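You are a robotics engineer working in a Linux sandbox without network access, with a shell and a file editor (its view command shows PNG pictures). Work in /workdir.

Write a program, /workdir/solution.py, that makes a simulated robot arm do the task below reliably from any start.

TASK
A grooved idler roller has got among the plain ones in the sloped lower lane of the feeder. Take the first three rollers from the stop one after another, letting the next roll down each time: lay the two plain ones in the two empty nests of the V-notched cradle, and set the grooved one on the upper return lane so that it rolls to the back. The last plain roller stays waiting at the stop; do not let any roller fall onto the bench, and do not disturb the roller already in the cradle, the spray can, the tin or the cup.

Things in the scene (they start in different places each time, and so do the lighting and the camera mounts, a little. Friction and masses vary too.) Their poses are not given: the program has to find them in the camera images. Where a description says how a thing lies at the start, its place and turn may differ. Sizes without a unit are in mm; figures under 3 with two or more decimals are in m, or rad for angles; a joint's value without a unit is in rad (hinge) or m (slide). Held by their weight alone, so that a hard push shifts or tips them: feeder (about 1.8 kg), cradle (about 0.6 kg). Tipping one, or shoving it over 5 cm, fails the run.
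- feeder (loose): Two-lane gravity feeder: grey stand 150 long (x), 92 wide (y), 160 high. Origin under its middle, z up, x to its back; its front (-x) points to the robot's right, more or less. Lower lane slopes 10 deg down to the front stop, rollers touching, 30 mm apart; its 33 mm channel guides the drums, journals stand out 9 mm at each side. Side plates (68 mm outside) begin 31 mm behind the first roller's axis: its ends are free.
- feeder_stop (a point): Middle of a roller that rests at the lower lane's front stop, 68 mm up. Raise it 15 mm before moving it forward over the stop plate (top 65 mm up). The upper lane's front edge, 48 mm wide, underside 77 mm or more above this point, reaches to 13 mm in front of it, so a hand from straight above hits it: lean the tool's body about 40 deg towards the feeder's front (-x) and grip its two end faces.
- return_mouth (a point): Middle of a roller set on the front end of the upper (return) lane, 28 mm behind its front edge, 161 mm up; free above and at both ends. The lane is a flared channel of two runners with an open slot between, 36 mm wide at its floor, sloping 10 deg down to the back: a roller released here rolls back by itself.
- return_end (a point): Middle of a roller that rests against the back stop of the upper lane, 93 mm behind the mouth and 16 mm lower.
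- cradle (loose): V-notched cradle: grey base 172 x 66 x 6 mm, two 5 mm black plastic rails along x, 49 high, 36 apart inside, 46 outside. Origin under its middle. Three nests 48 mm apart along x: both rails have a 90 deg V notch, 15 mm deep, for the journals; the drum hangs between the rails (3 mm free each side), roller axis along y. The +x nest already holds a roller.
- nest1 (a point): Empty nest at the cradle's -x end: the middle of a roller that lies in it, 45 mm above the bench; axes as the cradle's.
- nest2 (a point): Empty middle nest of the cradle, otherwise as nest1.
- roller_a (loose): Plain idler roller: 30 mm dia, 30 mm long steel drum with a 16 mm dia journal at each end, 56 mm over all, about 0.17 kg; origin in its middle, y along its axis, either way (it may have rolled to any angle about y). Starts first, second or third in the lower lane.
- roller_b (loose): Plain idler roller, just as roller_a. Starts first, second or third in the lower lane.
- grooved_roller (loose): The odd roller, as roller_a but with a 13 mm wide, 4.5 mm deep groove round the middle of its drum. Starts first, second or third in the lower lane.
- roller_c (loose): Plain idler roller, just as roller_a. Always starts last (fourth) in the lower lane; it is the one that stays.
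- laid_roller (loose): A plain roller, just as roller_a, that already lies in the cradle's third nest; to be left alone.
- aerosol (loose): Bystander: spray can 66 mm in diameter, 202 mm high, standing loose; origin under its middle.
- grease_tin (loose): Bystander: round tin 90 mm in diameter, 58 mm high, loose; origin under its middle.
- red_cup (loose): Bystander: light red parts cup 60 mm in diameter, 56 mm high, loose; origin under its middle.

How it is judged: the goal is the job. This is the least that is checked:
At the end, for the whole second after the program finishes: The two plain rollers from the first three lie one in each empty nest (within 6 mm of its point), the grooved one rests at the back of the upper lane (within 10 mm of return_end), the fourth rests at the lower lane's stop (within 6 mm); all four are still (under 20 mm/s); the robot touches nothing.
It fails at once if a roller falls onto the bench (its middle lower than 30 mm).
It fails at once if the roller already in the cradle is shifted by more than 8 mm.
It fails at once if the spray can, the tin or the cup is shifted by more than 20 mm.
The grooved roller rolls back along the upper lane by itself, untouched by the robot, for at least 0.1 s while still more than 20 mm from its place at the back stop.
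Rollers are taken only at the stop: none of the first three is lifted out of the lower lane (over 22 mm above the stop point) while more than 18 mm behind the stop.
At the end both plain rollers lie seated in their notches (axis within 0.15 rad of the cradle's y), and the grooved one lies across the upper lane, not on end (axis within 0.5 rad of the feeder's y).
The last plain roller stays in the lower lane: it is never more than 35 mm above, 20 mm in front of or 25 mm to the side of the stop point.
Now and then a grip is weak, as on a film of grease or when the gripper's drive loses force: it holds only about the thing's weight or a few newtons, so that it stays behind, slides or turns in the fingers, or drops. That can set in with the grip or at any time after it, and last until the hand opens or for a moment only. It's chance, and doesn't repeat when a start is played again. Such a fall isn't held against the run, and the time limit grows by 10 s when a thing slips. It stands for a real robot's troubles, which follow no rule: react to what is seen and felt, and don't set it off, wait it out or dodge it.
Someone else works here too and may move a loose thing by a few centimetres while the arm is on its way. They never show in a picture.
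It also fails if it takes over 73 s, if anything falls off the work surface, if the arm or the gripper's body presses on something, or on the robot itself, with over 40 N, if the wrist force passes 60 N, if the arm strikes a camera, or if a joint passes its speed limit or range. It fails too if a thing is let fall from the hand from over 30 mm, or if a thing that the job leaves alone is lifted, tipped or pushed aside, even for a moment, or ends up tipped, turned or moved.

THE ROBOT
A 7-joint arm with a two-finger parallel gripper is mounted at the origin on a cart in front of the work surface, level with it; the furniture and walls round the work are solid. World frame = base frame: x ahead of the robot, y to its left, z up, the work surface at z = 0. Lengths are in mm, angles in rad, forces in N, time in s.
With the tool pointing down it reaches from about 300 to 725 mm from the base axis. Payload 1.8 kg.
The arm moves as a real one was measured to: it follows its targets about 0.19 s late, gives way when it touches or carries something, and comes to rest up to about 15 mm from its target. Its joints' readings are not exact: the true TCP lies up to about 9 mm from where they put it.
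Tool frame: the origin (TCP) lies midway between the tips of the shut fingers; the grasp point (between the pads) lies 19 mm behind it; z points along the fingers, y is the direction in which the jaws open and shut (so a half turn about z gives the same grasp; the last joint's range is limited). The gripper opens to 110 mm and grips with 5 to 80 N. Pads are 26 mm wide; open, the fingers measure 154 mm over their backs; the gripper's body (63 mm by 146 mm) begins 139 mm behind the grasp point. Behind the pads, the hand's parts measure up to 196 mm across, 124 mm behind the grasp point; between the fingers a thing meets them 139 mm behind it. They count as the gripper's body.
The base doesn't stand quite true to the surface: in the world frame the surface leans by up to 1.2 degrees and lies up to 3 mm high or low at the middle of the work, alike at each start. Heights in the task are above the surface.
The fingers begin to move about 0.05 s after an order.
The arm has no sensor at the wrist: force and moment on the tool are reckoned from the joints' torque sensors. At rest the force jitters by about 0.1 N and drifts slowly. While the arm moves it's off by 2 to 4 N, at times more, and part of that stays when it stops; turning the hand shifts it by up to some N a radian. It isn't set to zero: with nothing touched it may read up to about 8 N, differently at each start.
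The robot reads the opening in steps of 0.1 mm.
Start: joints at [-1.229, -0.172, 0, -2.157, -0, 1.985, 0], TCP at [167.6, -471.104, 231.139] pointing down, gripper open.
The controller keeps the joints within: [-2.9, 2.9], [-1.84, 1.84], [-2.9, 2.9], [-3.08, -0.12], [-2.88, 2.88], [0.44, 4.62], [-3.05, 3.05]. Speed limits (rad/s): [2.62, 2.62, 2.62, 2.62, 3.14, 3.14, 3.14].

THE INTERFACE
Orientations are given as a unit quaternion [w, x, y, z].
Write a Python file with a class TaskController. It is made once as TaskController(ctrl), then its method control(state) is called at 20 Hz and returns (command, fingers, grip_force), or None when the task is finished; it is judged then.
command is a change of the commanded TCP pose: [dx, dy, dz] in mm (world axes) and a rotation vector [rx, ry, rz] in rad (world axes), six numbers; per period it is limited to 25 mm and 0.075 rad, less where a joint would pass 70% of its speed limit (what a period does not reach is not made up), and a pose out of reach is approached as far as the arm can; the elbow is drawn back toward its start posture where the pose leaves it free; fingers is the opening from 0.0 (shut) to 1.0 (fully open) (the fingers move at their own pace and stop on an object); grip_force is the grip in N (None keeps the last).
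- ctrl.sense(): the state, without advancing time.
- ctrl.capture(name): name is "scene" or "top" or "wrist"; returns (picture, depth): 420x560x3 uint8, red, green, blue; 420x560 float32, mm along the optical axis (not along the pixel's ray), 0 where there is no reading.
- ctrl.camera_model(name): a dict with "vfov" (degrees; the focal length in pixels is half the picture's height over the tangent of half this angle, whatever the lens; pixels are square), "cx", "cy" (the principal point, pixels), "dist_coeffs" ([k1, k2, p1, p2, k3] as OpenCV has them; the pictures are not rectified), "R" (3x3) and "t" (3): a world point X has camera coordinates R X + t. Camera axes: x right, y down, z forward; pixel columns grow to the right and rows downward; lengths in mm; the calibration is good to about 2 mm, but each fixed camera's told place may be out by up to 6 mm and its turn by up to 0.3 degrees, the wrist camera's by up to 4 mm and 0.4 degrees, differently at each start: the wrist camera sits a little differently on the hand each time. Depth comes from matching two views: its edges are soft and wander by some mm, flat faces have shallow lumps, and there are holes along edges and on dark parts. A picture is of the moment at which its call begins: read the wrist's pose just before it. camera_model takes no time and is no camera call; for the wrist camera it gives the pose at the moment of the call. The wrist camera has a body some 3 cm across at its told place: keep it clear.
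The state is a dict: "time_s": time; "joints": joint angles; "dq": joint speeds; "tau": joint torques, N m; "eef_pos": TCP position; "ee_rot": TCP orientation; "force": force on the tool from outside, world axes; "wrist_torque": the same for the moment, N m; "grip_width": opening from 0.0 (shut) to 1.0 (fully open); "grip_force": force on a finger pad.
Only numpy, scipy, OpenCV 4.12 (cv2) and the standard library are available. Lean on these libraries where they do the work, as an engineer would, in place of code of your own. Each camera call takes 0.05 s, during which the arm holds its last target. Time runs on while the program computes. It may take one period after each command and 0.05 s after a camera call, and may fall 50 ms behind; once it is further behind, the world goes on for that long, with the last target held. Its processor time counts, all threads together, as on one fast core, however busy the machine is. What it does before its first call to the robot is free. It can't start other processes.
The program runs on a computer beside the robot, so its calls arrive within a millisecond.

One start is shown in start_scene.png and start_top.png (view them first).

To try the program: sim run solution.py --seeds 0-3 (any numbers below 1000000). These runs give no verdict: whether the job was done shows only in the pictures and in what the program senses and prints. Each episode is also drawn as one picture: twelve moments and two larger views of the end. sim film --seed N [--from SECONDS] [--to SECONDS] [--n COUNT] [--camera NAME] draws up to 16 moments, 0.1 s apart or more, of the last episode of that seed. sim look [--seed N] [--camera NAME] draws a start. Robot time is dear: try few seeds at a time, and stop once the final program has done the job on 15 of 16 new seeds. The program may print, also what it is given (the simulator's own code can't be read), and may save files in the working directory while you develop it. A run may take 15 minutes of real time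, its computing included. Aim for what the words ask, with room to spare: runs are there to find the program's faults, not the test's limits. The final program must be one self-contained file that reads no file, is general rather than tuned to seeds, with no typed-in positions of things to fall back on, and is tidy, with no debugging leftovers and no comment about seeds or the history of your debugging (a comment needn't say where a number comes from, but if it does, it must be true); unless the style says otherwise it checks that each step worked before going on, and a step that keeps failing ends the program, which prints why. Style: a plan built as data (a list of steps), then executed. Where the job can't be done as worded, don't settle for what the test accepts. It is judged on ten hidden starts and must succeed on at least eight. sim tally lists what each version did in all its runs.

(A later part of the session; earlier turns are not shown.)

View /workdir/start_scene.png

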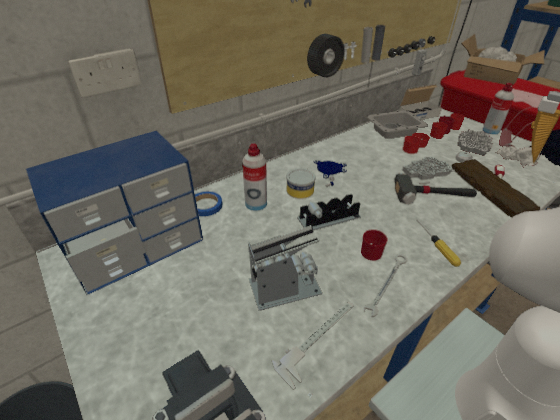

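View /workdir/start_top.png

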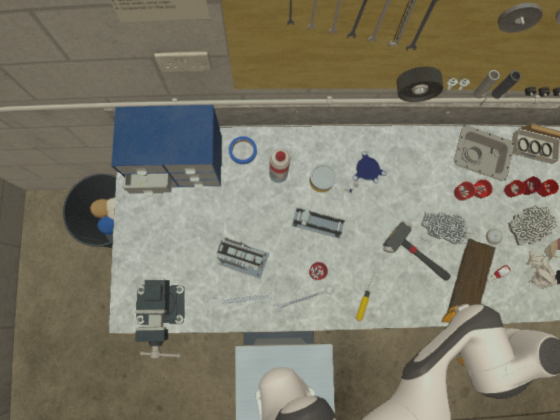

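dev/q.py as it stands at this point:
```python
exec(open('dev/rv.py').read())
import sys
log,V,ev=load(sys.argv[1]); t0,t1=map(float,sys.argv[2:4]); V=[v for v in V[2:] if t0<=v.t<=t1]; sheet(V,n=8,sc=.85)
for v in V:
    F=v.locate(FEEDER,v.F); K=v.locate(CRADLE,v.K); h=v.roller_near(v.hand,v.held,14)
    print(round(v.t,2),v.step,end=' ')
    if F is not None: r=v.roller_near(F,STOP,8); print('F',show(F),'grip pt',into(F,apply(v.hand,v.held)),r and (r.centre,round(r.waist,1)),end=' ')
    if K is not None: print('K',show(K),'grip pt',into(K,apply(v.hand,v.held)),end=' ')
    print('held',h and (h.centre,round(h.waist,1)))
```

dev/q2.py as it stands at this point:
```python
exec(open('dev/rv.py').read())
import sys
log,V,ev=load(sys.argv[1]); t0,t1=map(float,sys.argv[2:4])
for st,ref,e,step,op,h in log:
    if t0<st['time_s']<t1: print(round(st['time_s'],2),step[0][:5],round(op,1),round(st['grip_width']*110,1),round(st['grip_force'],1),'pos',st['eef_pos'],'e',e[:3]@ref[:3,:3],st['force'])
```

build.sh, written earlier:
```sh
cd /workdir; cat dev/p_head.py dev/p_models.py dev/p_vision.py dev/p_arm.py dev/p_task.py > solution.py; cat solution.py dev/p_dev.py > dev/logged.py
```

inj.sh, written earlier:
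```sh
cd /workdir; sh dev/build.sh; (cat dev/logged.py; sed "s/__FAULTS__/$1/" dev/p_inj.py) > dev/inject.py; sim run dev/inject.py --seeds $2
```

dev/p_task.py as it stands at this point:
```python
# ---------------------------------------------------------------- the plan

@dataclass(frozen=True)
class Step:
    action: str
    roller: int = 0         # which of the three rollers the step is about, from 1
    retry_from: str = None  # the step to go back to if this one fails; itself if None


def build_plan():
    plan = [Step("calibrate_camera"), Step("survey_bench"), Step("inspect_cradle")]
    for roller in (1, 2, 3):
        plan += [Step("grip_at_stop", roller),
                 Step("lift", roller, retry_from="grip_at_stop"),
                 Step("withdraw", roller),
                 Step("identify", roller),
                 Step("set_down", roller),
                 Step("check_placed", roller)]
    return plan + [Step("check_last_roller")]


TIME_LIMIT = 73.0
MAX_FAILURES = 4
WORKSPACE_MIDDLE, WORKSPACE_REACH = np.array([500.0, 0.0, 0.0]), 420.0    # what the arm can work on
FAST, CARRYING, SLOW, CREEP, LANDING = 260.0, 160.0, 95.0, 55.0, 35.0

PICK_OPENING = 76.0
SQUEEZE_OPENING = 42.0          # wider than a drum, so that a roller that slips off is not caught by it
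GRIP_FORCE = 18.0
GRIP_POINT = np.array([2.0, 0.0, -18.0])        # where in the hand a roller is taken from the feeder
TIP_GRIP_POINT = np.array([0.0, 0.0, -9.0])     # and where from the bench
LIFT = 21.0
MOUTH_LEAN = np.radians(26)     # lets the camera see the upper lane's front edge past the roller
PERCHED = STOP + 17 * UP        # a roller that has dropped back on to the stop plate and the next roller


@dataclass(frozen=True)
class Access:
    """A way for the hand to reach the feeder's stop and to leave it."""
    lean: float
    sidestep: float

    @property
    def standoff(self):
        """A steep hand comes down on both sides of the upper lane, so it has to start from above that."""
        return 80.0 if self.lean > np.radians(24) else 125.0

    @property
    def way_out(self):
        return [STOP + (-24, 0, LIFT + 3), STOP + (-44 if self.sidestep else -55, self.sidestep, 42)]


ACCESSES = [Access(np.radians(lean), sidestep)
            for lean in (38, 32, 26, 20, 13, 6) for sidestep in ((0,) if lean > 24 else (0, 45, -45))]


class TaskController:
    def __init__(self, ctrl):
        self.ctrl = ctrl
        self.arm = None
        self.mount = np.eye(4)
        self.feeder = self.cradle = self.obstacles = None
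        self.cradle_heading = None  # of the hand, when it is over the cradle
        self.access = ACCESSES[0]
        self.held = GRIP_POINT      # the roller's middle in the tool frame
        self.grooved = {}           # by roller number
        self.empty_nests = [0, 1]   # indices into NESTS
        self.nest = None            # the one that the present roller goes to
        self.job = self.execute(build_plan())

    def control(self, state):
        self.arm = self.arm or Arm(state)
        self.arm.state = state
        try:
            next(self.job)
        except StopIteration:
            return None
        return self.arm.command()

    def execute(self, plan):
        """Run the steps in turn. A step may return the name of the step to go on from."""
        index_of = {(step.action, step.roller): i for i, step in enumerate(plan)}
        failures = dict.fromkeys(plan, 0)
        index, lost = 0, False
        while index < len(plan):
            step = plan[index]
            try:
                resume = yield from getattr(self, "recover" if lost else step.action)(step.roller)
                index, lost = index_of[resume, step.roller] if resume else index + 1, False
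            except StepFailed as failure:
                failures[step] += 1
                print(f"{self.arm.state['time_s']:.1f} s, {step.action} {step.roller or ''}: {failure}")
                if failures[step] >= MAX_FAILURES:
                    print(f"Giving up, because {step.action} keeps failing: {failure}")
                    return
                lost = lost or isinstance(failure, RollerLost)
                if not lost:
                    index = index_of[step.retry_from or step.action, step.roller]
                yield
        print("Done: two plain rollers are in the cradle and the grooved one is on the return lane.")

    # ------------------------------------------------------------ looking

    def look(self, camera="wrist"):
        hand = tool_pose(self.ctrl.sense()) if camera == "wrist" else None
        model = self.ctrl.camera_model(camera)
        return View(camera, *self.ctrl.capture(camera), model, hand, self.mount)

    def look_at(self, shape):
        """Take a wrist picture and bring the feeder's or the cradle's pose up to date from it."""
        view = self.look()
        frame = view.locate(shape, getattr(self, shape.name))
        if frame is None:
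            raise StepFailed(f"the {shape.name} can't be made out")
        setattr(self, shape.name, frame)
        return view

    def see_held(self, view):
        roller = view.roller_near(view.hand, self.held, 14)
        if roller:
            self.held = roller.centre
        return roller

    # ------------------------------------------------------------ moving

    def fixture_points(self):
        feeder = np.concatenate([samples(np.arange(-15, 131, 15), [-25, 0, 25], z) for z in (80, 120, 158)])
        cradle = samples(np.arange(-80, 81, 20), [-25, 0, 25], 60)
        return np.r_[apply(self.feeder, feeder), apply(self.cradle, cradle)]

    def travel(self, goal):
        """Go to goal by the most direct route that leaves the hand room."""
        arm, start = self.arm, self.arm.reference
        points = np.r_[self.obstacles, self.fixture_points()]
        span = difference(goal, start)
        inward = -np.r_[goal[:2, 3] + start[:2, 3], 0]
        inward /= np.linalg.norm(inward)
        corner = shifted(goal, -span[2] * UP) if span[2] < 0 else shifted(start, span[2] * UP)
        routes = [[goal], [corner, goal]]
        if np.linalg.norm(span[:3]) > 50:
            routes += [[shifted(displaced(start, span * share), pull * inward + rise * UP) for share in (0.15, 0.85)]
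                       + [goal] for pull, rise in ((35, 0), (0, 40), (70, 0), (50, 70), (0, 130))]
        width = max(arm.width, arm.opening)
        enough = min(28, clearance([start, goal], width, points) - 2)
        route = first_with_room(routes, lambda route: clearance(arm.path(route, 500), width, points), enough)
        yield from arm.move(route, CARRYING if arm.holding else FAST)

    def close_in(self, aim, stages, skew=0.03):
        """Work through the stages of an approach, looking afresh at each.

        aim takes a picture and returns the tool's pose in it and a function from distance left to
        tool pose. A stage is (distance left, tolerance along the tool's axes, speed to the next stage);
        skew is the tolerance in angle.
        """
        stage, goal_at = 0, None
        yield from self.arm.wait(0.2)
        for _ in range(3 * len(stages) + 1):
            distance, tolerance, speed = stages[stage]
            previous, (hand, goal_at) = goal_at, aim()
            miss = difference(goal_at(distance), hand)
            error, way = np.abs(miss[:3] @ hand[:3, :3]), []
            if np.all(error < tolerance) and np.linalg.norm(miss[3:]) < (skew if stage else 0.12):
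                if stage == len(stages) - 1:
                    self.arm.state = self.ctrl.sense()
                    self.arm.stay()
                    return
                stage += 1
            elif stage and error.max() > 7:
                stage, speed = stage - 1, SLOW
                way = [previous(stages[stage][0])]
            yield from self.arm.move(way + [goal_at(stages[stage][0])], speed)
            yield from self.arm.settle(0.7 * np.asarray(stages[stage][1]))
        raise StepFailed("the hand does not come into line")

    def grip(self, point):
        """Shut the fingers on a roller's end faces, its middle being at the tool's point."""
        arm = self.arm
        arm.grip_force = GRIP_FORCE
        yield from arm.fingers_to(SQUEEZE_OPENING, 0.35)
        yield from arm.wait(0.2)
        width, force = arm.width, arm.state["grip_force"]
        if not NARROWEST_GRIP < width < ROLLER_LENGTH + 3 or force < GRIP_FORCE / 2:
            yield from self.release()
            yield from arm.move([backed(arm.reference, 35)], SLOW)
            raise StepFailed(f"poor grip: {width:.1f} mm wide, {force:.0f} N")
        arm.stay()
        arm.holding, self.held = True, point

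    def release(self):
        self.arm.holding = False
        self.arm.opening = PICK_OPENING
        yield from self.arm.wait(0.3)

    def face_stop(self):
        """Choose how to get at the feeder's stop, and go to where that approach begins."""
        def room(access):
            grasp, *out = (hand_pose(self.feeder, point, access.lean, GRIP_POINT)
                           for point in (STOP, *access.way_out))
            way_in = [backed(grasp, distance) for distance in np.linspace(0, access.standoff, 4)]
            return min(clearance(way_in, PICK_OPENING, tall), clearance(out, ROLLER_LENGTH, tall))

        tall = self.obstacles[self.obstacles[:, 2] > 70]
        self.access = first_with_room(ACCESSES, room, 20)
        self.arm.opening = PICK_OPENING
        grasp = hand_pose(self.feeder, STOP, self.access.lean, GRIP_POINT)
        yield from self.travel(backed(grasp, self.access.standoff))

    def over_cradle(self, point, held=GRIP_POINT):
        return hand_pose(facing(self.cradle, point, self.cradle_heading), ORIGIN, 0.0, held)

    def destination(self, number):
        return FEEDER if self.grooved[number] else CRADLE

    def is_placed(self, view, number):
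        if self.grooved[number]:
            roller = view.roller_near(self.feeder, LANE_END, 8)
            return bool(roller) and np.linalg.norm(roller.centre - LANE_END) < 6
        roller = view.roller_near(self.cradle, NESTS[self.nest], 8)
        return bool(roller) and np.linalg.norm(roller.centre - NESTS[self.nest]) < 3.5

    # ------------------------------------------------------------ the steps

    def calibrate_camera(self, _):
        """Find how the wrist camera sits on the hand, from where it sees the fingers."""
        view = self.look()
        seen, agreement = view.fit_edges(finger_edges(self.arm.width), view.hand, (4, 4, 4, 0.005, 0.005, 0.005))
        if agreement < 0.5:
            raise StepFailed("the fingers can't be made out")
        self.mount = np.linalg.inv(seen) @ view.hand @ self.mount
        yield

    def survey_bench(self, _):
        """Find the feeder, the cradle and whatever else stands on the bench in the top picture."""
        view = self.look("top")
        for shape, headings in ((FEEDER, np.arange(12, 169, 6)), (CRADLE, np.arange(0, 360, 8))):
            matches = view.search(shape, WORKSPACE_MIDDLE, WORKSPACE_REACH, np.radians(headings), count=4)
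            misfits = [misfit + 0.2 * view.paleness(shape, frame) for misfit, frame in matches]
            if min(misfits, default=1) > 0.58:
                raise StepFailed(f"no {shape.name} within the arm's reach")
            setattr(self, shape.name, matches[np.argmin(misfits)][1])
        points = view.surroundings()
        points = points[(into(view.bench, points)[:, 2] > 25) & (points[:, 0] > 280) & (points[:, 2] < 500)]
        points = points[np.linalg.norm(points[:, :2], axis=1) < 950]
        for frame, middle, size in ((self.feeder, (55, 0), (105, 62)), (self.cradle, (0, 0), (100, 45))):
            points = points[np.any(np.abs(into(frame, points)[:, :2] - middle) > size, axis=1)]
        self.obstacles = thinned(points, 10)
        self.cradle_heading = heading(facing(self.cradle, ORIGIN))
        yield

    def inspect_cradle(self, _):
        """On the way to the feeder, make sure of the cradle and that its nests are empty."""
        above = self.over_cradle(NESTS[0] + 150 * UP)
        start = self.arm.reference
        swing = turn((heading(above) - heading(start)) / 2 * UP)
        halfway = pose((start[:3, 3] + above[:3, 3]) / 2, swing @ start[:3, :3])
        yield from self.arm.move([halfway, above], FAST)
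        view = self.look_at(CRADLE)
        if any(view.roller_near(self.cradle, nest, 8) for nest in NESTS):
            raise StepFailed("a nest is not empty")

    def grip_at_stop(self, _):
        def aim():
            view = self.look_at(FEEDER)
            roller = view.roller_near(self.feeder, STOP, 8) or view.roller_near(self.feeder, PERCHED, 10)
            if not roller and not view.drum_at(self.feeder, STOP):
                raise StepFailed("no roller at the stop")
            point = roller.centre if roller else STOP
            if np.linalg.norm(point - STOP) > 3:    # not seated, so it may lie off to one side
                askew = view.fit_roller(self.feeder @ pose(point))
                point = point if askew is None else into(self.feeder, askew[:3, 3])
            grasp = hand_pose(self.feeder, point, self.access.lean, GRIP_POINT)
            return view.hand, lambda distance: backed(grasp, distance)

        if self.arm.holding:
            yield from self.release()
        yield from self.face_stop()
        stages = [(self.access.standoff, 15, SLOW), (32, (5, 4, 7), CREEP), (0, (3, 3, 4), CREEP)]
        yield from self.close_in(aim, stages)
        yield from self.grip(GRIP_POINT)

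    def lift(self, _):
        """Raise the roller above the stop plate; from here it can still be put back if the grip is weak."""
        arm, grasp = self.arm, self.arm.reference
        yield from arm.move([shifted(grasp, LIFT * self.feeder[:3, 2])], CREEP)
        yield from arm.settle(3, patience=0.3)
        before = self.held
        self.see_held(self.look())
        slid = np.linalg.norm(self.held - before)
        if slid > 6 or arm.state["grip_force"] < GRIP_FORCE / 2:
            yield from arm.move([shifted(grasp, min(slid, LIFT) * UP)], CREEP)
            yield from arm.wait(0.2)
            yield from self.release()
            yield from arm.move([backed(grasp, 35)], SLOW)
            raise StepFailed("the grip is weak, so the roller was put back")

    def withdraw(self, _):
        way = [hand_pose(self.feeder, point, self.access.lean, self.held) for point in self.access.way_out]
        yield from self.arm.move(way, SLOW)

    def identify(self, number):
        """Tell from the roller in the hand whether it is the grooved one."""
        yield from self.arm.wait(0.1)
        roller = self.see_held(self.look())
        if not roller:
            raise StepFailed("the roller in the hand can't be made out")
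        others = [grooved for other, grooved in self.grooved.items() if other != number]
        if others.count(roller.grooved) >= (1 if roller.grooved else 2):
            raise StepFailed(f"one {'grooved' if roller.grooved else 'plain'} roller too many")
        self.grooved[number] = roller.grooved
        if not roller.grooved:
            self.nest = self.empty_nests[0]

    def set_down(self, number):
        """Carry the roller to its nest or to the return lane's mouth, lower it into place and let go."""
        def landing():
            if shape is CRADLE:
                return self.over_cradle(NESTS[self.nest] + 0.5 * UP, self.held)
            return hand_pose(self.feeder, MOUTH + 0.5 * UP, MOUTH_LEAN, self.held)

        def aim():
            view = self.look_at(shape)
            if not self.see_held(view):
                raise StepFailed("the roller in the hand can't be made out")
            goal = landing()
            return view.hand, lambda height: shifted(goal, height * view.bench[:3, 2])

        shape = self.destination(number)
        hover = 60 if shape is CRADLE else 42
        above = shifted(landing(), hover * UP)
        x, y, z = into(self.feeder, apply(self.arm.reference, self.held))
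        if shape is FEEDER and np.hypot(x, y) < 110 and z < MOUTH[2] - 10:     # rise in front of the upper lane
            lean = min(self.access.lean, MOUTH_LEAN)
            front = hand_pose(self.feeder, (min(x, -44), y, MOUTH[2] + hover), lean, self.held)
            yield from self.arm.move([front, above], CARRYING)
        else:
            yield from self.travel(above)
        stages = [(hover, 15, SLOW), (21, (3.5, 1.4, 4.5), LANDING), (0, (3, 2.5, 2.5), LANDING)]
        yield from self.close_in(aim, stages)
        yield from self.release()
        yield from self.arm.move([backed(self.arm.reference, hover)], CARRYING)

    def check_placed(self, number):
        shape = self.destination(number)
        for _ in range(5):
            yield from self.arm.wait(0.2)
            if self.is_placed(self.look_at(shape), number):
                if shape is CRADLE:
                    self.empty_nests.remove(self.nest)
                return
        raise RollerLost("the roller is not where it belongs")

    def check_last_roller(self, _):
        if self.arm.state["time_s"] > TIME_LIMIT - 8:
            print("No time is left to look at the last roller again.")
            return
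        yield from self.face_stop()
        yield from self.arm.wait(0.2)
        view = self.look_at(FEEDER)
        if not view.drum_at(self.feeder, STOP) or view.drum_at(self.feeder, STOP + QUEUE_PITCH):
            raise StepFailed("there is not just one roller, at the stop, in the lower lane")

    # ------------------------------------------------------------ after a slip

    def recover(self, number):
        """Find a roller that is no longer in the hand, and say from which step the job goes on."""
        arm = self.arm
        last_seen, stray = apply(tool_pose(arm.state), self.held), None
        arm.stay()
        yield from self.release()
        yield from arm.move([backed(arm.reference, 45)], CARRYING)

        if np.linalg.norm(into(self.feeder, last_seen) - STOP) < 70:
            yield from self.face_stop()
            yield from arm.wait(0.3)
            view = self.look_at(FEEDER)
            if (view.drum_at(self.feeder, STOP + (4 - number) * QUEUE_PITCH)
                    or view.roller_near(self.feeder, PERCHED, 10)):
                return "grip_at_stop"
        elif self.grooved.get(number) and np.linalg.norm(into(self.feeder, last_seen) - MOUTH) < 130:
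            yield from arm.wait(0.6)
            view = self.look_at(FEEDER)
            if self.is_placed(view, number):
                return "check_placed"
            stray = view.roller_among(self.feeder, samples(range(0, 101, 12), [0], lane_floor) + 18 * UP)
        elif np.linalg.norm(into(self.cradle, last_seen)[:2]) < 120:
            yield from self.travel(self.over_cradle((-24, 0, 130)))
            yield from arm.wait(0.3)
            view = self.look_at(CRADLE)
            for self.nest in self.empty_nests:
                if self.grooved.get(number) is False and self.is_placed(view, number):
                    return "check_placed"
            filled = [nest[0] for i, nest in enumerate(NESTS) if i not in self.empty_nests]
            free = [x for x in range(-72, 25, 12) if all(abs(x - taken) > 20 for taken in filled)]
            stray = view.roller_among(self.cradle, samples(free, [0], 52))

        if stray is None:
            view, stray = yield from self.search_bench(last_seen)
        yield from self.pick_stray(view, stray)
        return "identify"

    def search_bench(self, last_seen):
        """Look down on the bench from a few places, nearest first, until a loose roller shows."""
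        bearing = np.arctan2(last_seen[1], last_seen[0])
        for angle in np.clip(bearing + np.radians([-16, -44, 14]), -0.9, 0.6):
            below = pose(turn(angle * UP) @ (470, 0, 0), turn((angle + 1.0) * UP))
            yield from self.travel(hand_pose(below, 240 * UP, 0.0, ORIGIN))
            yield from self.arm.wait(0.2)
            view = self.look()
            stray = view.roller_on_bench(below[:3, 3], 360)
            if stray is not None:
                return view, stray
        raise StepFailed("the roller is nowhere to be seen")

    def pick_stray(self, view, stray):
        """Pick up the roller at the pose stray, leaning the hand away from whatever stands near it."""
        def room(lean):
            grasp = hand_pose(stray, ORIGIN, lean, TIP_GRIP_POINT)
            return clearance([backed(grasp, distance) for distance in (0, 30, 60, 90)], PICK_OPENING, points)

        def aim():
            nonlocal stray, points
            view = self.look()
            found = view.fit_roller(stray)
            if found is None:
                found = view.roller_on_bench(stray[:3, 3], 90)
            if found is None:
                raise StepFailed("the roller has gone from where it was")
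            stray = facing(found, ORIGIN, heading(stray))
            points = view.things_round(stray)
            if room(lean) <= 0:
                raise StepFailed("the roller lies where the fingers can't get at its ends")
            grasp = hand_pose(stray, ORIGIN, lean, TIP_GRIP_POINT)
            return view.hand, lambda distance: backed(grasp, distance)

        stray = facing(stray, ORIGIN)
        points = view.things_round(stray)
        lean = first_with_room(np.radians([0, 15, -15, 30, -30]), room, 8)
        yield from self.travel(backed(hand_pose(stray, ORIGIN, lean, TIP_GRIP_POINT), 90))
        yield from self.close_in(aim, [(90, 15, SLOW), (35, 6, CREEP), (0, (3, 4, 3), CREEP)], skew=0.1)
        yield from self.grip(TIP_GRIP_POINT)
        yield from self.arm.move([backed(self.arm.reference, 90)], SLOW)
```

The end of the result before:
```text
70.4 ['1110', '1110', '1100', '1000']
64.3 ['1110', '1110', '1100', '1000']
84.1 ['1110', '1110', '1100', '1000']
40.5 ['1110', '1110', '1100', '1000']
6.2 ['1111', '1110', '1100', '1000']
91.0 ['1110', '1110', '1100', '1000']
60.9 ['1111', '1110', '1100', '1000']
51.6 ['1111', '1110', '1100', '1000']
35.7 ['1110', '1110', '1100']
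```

```bash
cd /workdir; python3 - <<'E'
def rep(s,a,b):
    assert a in s,a
    return s.replace(a,b)
s=open('dev/p_task.py').read()
s=rep(s,'''    def face_stop(self):
        """Choose how to get at the feeder's stop, and go to where that approach begins."""''','''    def face_stop(self, rise=0.0):
        """Choose how to get at the feeder's stop, and go to where that approach begins, or above it."""''')
s=rep(s,"self.travel(backed(grasp, self.access.standoff))","self.travel(shifted(backed(grasp, self.access.standoff), rise * UP))")
s=rep(s,"            yield from self.face_stop()\n            yield from arm.wait(0.3)","            yield from self.face_stop(rise=60)      # from lower down, the fourth roller is hidden\n            yield from arm.wait(0.3)")
open('dev/p_task.py','w').write(s)
E
sh dev/inj.sh "{'70.4':('lift',1,0.3),'64.3':('withdraw',1,0.45),'40.5':('set_down',1,1.5)}" 100,101,103
```

```text
seed 100: ran (50.9 s, 0.2 s of it while the program computed)
  peaks (forces smoothed over 0.04 s; joint_speed as a share of its limit): {'wrist_N': 5.39, 'joint_speed': 0.35}
  printed:
    inject at 9.6 [541. 185.  53.]
    11.8 s, identify 1: the roller in the hand can't be made out
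    12.0 s, identify 1: the roller in the hand can't be made out
    12.2 s, identify 1: the roller in the hand can't be made out
    Done: two plain rollers are in the cradle and the grooved one is on the return lane.
    id 70.4 access 38.0 0 grooved [3] looks 36 | calib@0.0 surve@0.1 inspe@0.3 grip_@3.3 lift@9.3 withd@10.6 ident@11.7 ident@11.9 ident@12.1 ident@12.3 set_d@12.4 check@20.5 grip_@20.7 lift@25.7 withd@27.0 ident@28.1 set_d@28.2 check@34.8 grip_@35.0 lift@40.3 withd@41.6 ident@42.7 set_d@42.8 check@47.7 check@47.9
seed 101: ran (58.66 s, 0.21 s of it while the program computed)
  peaks (forces smoothed over 0.04 s; joint_speed as a share of its limit): {'wrist_N': 3.62, 'joint_speed': 0.39}
  printed:
    inject at 10.6 [575. 147.  73.]
    11.0 s, withdraw 1: the roller has left the fingers
    Done: two plain rollers are in the cradle and the grooved one is on the return lane.
    id 64.3 access 38.0 0 grooved [3] looks 39 | calib@0.0 surve@0.1 inspe@0.3 grip_@2.7 lift@9.2 withd@10.2 recov@11.1 ident@22.6 set_d@22.7 check@29.3 grip_@29.5 lift@34.4 withd@35.4 ident@36.5 set_d@36.6 check@42.8 grip_@43.0 lift@47.9 withd@48.9 ident@50.0 set_d@50.1 check@55.1 check@55.3
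seed 103: ran (48.26 s, 0.21 s of it while the program computed)
  peaks (forces smoothed over 0.04 s; joint_speed as a share of its limit): {'wrist_N': 5.36, 'joint_speed': 0.33}
  printed:
    inject at 13.2 [467. 233. 183.]
    13.4 s, set_down 1: the roller in the hand can't be made out
    13.6 s, set_down 1: the roller has left the fingers
    Done: two plain rollers are in the cradle and the grooved one is on the return lane.
    id 40.5 access 38.0 0 grooved [1] looks 32 | calib@0.0 surve@0.1 inspe@0.3 grip_@3.0 lift@9.2 withd@10.5 ident@11.6 set_d@11.7 set_d@13.5 recov@13.7 check@15.3 grip_@15.5 lift@19.9 withd@21.2 ident@22.3 set_d@22.4 check@29.8 grip_@30.0 lift@35.1 withd@36.4 ident@37.5 set_d@37.6 check@44.4 check@44.6
seed 100 drawn, picture: /workdir/pics/film_47_100.png
seed 101 drawn, picture: /workdir/pics/film_47_101.png
seed 103 drawn, picture: /workdir/pics/film_47_103.png
3 run
```

```bash
cd /workdir; python3 dev/q.py 70.4 8 20; python3 dev/q2.py 70.4 9.5 12.5 | awk 'NR%3==0' | cut -c1-100
```

View /workdir/pics/a.png

```text
8.72 ('grip_at_stop', 1) F [536.32 177.85   1.45  64.74] grip pt [-0.38 -0.53 65.91] (array([ 0.44,  0.  , 67.05]), np.float64(14.9)) held (array([  3.37,   0.  , -18.39]), np.float64(14.9))
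10.62 ('lift', 1) F [536.28 177.58   1.33  64.72] grip pt [ 0.02 -5.68 88.25] (array([-0.6 ,  0.  , 74.94]), np.float64(17.8)) held None
11.82 ('identify', 1) F [535.28 176.37   0.57  64.7 ] grip pt [-52.05  -0.01 110.11] (array([ 0.68,  0.  , 67.08]), np.float64(15.0)) held None
12.03 ('identify', 1) F [535.36 176.17   0.54  64.68] grip pt [-52.     1.33 112.12] (array([ 0.61,  0.  , 67.  ]), np.float64(15.1)) held None
12.22 ('identify', 1) F [535.3  176.05   0.56  64.66] grip pt [-52.19   1.34 112.  ] (array([ 1.07,  0.  , 67.13]), np.float64(15.2)) held None
12.43 ('identify', 1) F [535.33 176.06   0.53  64.67] grip pt [-52.79   1.19 111.96] (array([ 0.98,  0.  , 67.16]), np.float64(15.1)) held (array([-6.97,  0.  , -7.28]), np.float64(17.2))
15.07 ('set_down', 1) K [ 478.23 -200.93    1.89   92.5 ] grip pt [ 23.43  30.94 104.54] held (array([-7.23,  0.  , -7.42]), np.float64(17.1))
16.23 ('set_down', 1) K [ 478.27 -200.8     1.46   92.47] grip pt [  0.84  -0.27 103.84] held (array([-7.08,  0.  , -7.56]), np.float64(17.0))
17.32 ('set_down', 1) K [ 478.59 -199.58    1.13   92.56] grip pt [-1.09  0.98 65.43] held (array([-7.42,  0.  , -7.58]), np.float64(17.1))
19.32 ('set_down', 1) K [ 478.5  -198.85    0.97   92.6 ] grip pt [ 1.11 -0.74 48.1 ] held (array([-7.07,  0.  , -7.3 ]), np.float64(17.2))
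9.62 lift 42.0 53.5 18.0 pos [541.34 185.13  52.69] e [-0.07 -0.08  0.33] [ 2.    0.56 -1.99]
9.78 lift 42.0 60.8 0.0 pos [543.47 184.02  56.76] e [-0.79 -2.46  1.43] [ 3.45  0.91 -1.77]
9.93 lift 42.0 61.9 0.4 pos [546.15 183.85  65.64] e [-2.99 -4.93  2.67] [ 1.57 -0.34 -0.85]
10.07 lift 42.0 53.1 18.0 pos [545.16 186.77  72.65] e [-4.68 -2.77  1.27] [ 3.05 -1.57 -3.25]
10.22 lift 42.0 53.1 18.0 pos [547.3  185.34  75.09] e [-3.65 -5.3   0.56] [ 2.15 -0.63 -3.35]
10.38 lift 42.0 53.1 18.0 pos [547.4  184.77  74.41] e [-2.48 -5.65 -0.18] [ 2.18 -0.16 -1.04]
10.53 lift 42.0 53.1 18.0 pos [546.79 184.3   74.36] e [-1.89 -5.3   0.2 ] [ 3.32  0.05 -1.22]
10.72 withd 42.0 53.1 18.0 pos [544.55 183.25  73.27] e [ 0.29 -3.73  0.49] [ 4.87 -0.43 -0.94]
10.88 withd 42.0 53.1 18.0 pos [544.24 183.41  73.35] e [ 0.22 -3.38  0.53] [ 4.2   0.02 -1.29]
11.03 withd 42.0 53.1 18.0 pos [542.96 182.87  73.98] e [-0.23 -2.53  0.61] [ 4.63  2.28 -0.43]
11.18 withd 42.0 53.1 18.0 pos [540.16 179.51  77.22] e [-3.39 -1.77  0.31] [ 5.99  3.44 -0.45]
11.32 withd 42.0 53.1 18.0 pos [535.22 167.84  80.69] e [-3.01 -2.79  0.56] [ 5.3   0.72 -2.62]
11.47 withd 42.0 53.1 18.0 pos [526.63 152.19  82.22] e [ 3.54 -1.95  0.33] [ 5.99  0.22 -1.68]
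11.62 withd 42.0 53.1 18.0 pos [520.34 142.11  87.65] e [ 4.42 -0.57 -0.43] [ 3.79 -0.21 -3.48]
11.78 ident 42.0 53.1 18.0 pos [518.05 138.3   94.02] e [ 0.83 -0.11 -0.57] [ 4.32  0.22 -3.48]
11.97 ident 42.0 53.1 18.0 pos [516.69 138.74  97.54] e [-2.01  1.31  0.26] [ 4.16 -0.39 -3.09]
12.18 ident 42.0 53.1 18.0 pos [516.4  138.54  97.42] e [-1.73  1.49  0.26] [ 4.07 -1.18 -3.2 ]
12.38 ident 42.0 53.1 18.0 pos [516.28 137.98  97.36] e [-1.25  1.36  0.56] [ 3.88 -0.83 -2.7 ]
```

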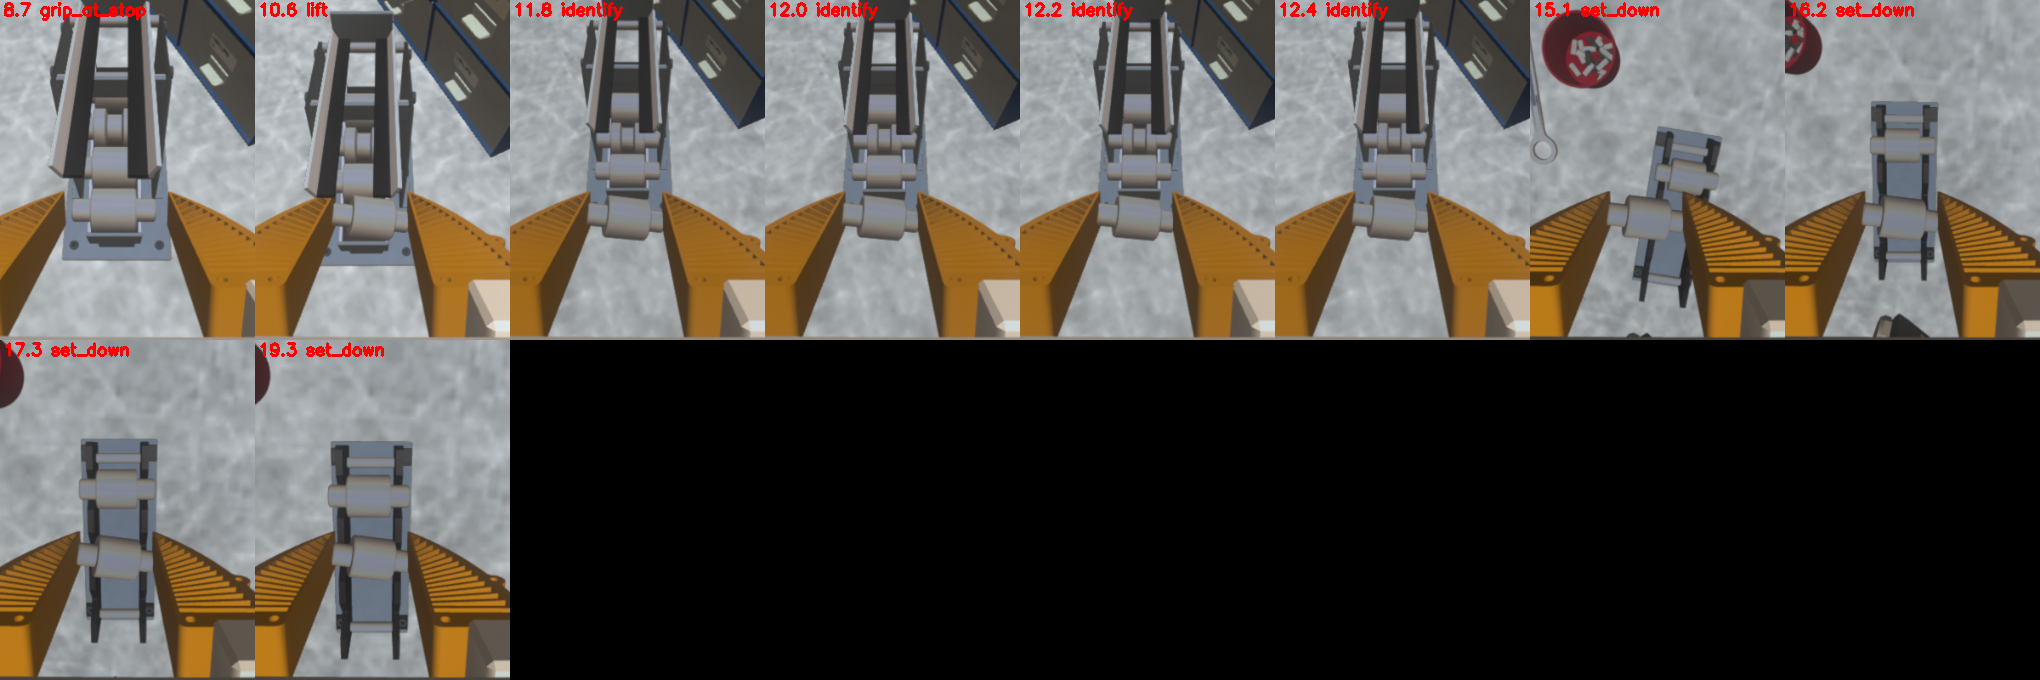

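```bash
cd /workdir; python3 - <<'E'
def rep(s,a,b):
    assert a in s,a
    return s.replace(a,b)
s=open('dev/p_task.py').read()
a=s.index("    def see_held"); b=s.index("    # ------------------------------------------------------------ moving")
s=s[:a]+'''    def see_held(self, view):
        """The roller in the hand, or None; notes how it has slid or turned in the fingers."""
        roller = view.roller_near(view.hand, self.held, 10) or view.roller_near(view.hand, self.held, 22)
        if not roller:
            return None
        self.held, self.skew = roller.centre, np.zeros(3)
        exact = view.fit_roller(view.hand @ pose(roller.centre))
        if exact is not None:
            skew = difference(exact, view.hand)[3:] @ view.hand[:3, :3]
            if np.linalg.norm(skew) > 0.09:
                self.held, self.skew = into(view.hand, exact[:3, 3]), skew
                return view.roller_near(exact, ORIGIN, 5)
        return roller

'''+s[b:]
s=rep(s,"        self.grooved = {} ","        self.skew = np.zeros(3)     # and its turn away from the jaws' axis\n        self.grooved = {} ")
s=rep(s,'''                return self.over_cradle(NESTS[self.nest] + 0.5 * UP, self.held)
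            return hand_pose(self.feeder, MOUTH + 0.5 * UP, MOUTH_LEAN, self.held)
''','''                place = self.over_cradle(NESTS[self.nest] + 0.5 * UP, ORIGIN)
            else:
                place = hand_pose(self.feeder, MOUTH + 0.5 * UP, MOUTH_LEAN, ORIGIN)
            # The drum and the fingers both have little room, so they share any skew between them.
            return place @ pose(rotation=turn(-self.skew / 2)) @ pose(-self.held)
''')
s=rep(s,"if slid > 6 or arm","if slid > 6 or self.skew.any() or arm")
s=rep(s,"arm.holding, self.held = True, point","arm.holding, self.held, self.skew = True, point, np.zeros(3)")
s=rep(s,"stages, skew=0.03):","stages, angle=0.03):"); s=rep(s,"        skew is the tolerance in angle.","        angle is the tolerance for the tool's turn."); s=rep(s,"(skew if stage else 0.12)","(angle if stage else 0.12)"); s=rep(s,"skew=0.1)","angle=0.1)")
s=rep(s,"        yield from self.close_in(aim, stages)\n        yield from self.release()","        yield from self.close_in(aim, stages, angle=0.08 if self.skew.any() else 0.03)\n        yield from self.release()")
open('dev/p_task.py','w').write(s)
E
sh dev/build.sh; cat > dev/t10.py <<'E'
exec(open('dev/rv.py').read())
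import time
for i in '70.4 64.3 84.1 40.5 6.2 91.0 60.9 51.6 35.7 61.1'.split():
    log,V,ev=load(i); sk=[]; w=[]
    for v in V[3:]:
        if v.step[0] in('lift','lift_out','identify','set_down'):
            c=TaskController(None); c.held=v.held if v.step[0]=='set_down' else GRIP_POINT; r=c.see_held(v)
            if not r or c.skew.any(): print('  ',i,round(v.t,1),v.step,c.held,c.skew,r and round(r.waist,1)); continue
            e=v.fit_roller(v.hand@pose(r.centre)); sk.append(np.nan if e is None else np.linalg.norm(difference(e,v.hand)[3:])); w.append(round(float(r.waist),1))
    print(i,'max skew',np.nanmax(sk).round(3),'nofit',np.isnan(sk).sum(),'/',len(sk),'waists',[min(x for x in w if x<12.75),max(x for x in w if x<12.75)],[min(x for x in w if x>12.75),max(w)])
E
OMP_NUM_THREADS=1 python3 dev/t10.py
```

```text
   70.4 10.6 ('lift', 1) [-5.81  0.54 -8.8 ] [0.19 0.   0.19] 15.0
   70.4 11.8 ('identify', 1) [-5.57  0.39 -8.91] [0.2  0.   0.17] 15.0
   70.4 12.0 ('identify', 1) [-5.65  0.57 -8.8 ] [0.19 0.   0.18] 14.9
   70.4 12.2 ('identify', 1) [-5.69  0.55 -8.86] [0.19 0.   0.19] 14.8
   70.4 12.4 ('identify', 1) [-5.76  0.51 -8.91] [0.2  0.   0.17] 14.9
   70.4 15.1 ('set_down', 1) [-5.59  0.45 -8.94] [0.2  0.   0.19] 14.8
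   70.4 16.2 ('set_down', 1) [-5.45  0.75 -8.79] [0.2  0.   0.18] 14.9
   70.4 17.3 ('set_down', 1) [-5.6   0.52 -8.84] [0.2  0.   0.19] 14.9
   70.4 19.3 ('set_down', 1) [-5.27  0.62 -8.79] [0.2  0.   0.17] 15.0
70.4 max skew 0.009 nofit 0 / 10 waists [10.5, 10.6] [14.9, 15.0]
64.3 max skew 0.02 nofit 0 / 16 waists [10.5, 10.6] [14.9, 15.0]
84.1 max skew 0.012 nofit 0 / 15 waists [10.3, 10.5] [14.8, 15.1]
   40.5 13.4 ('set_down', 1) [  5.11   0.   -16.75] [0. 0. 0.] None
40.5 max skew 0.032 nofit 0 / 13 waists [10.4, 10.5] [14.7, 15.0]
6.2 max skew 0.014 nofit 0 / 15 waists [10.4, 10.5] [14.9, 15.0]
91.0 max skew 0.009 nofit 0 / 15 waists [10.4, 10.6] [15.0, 15.1]
60.9 max skew 0.019 nofit 3 / 14 waists [10.5, 10.7] [15.0, 15.3]
51.6 max skew 0.018 nofit 3 / 15 waists [10.3, 10.6] [14.9, 15.1]
35.7 max skew 0.017 nofit 0 / 14 waists [10.3, 10.6] [15.0, 15.2]
61.1 max skew 0.027 nofit 0 / 17 waists [10.4, 10.7] [14.9, 15.1]
```

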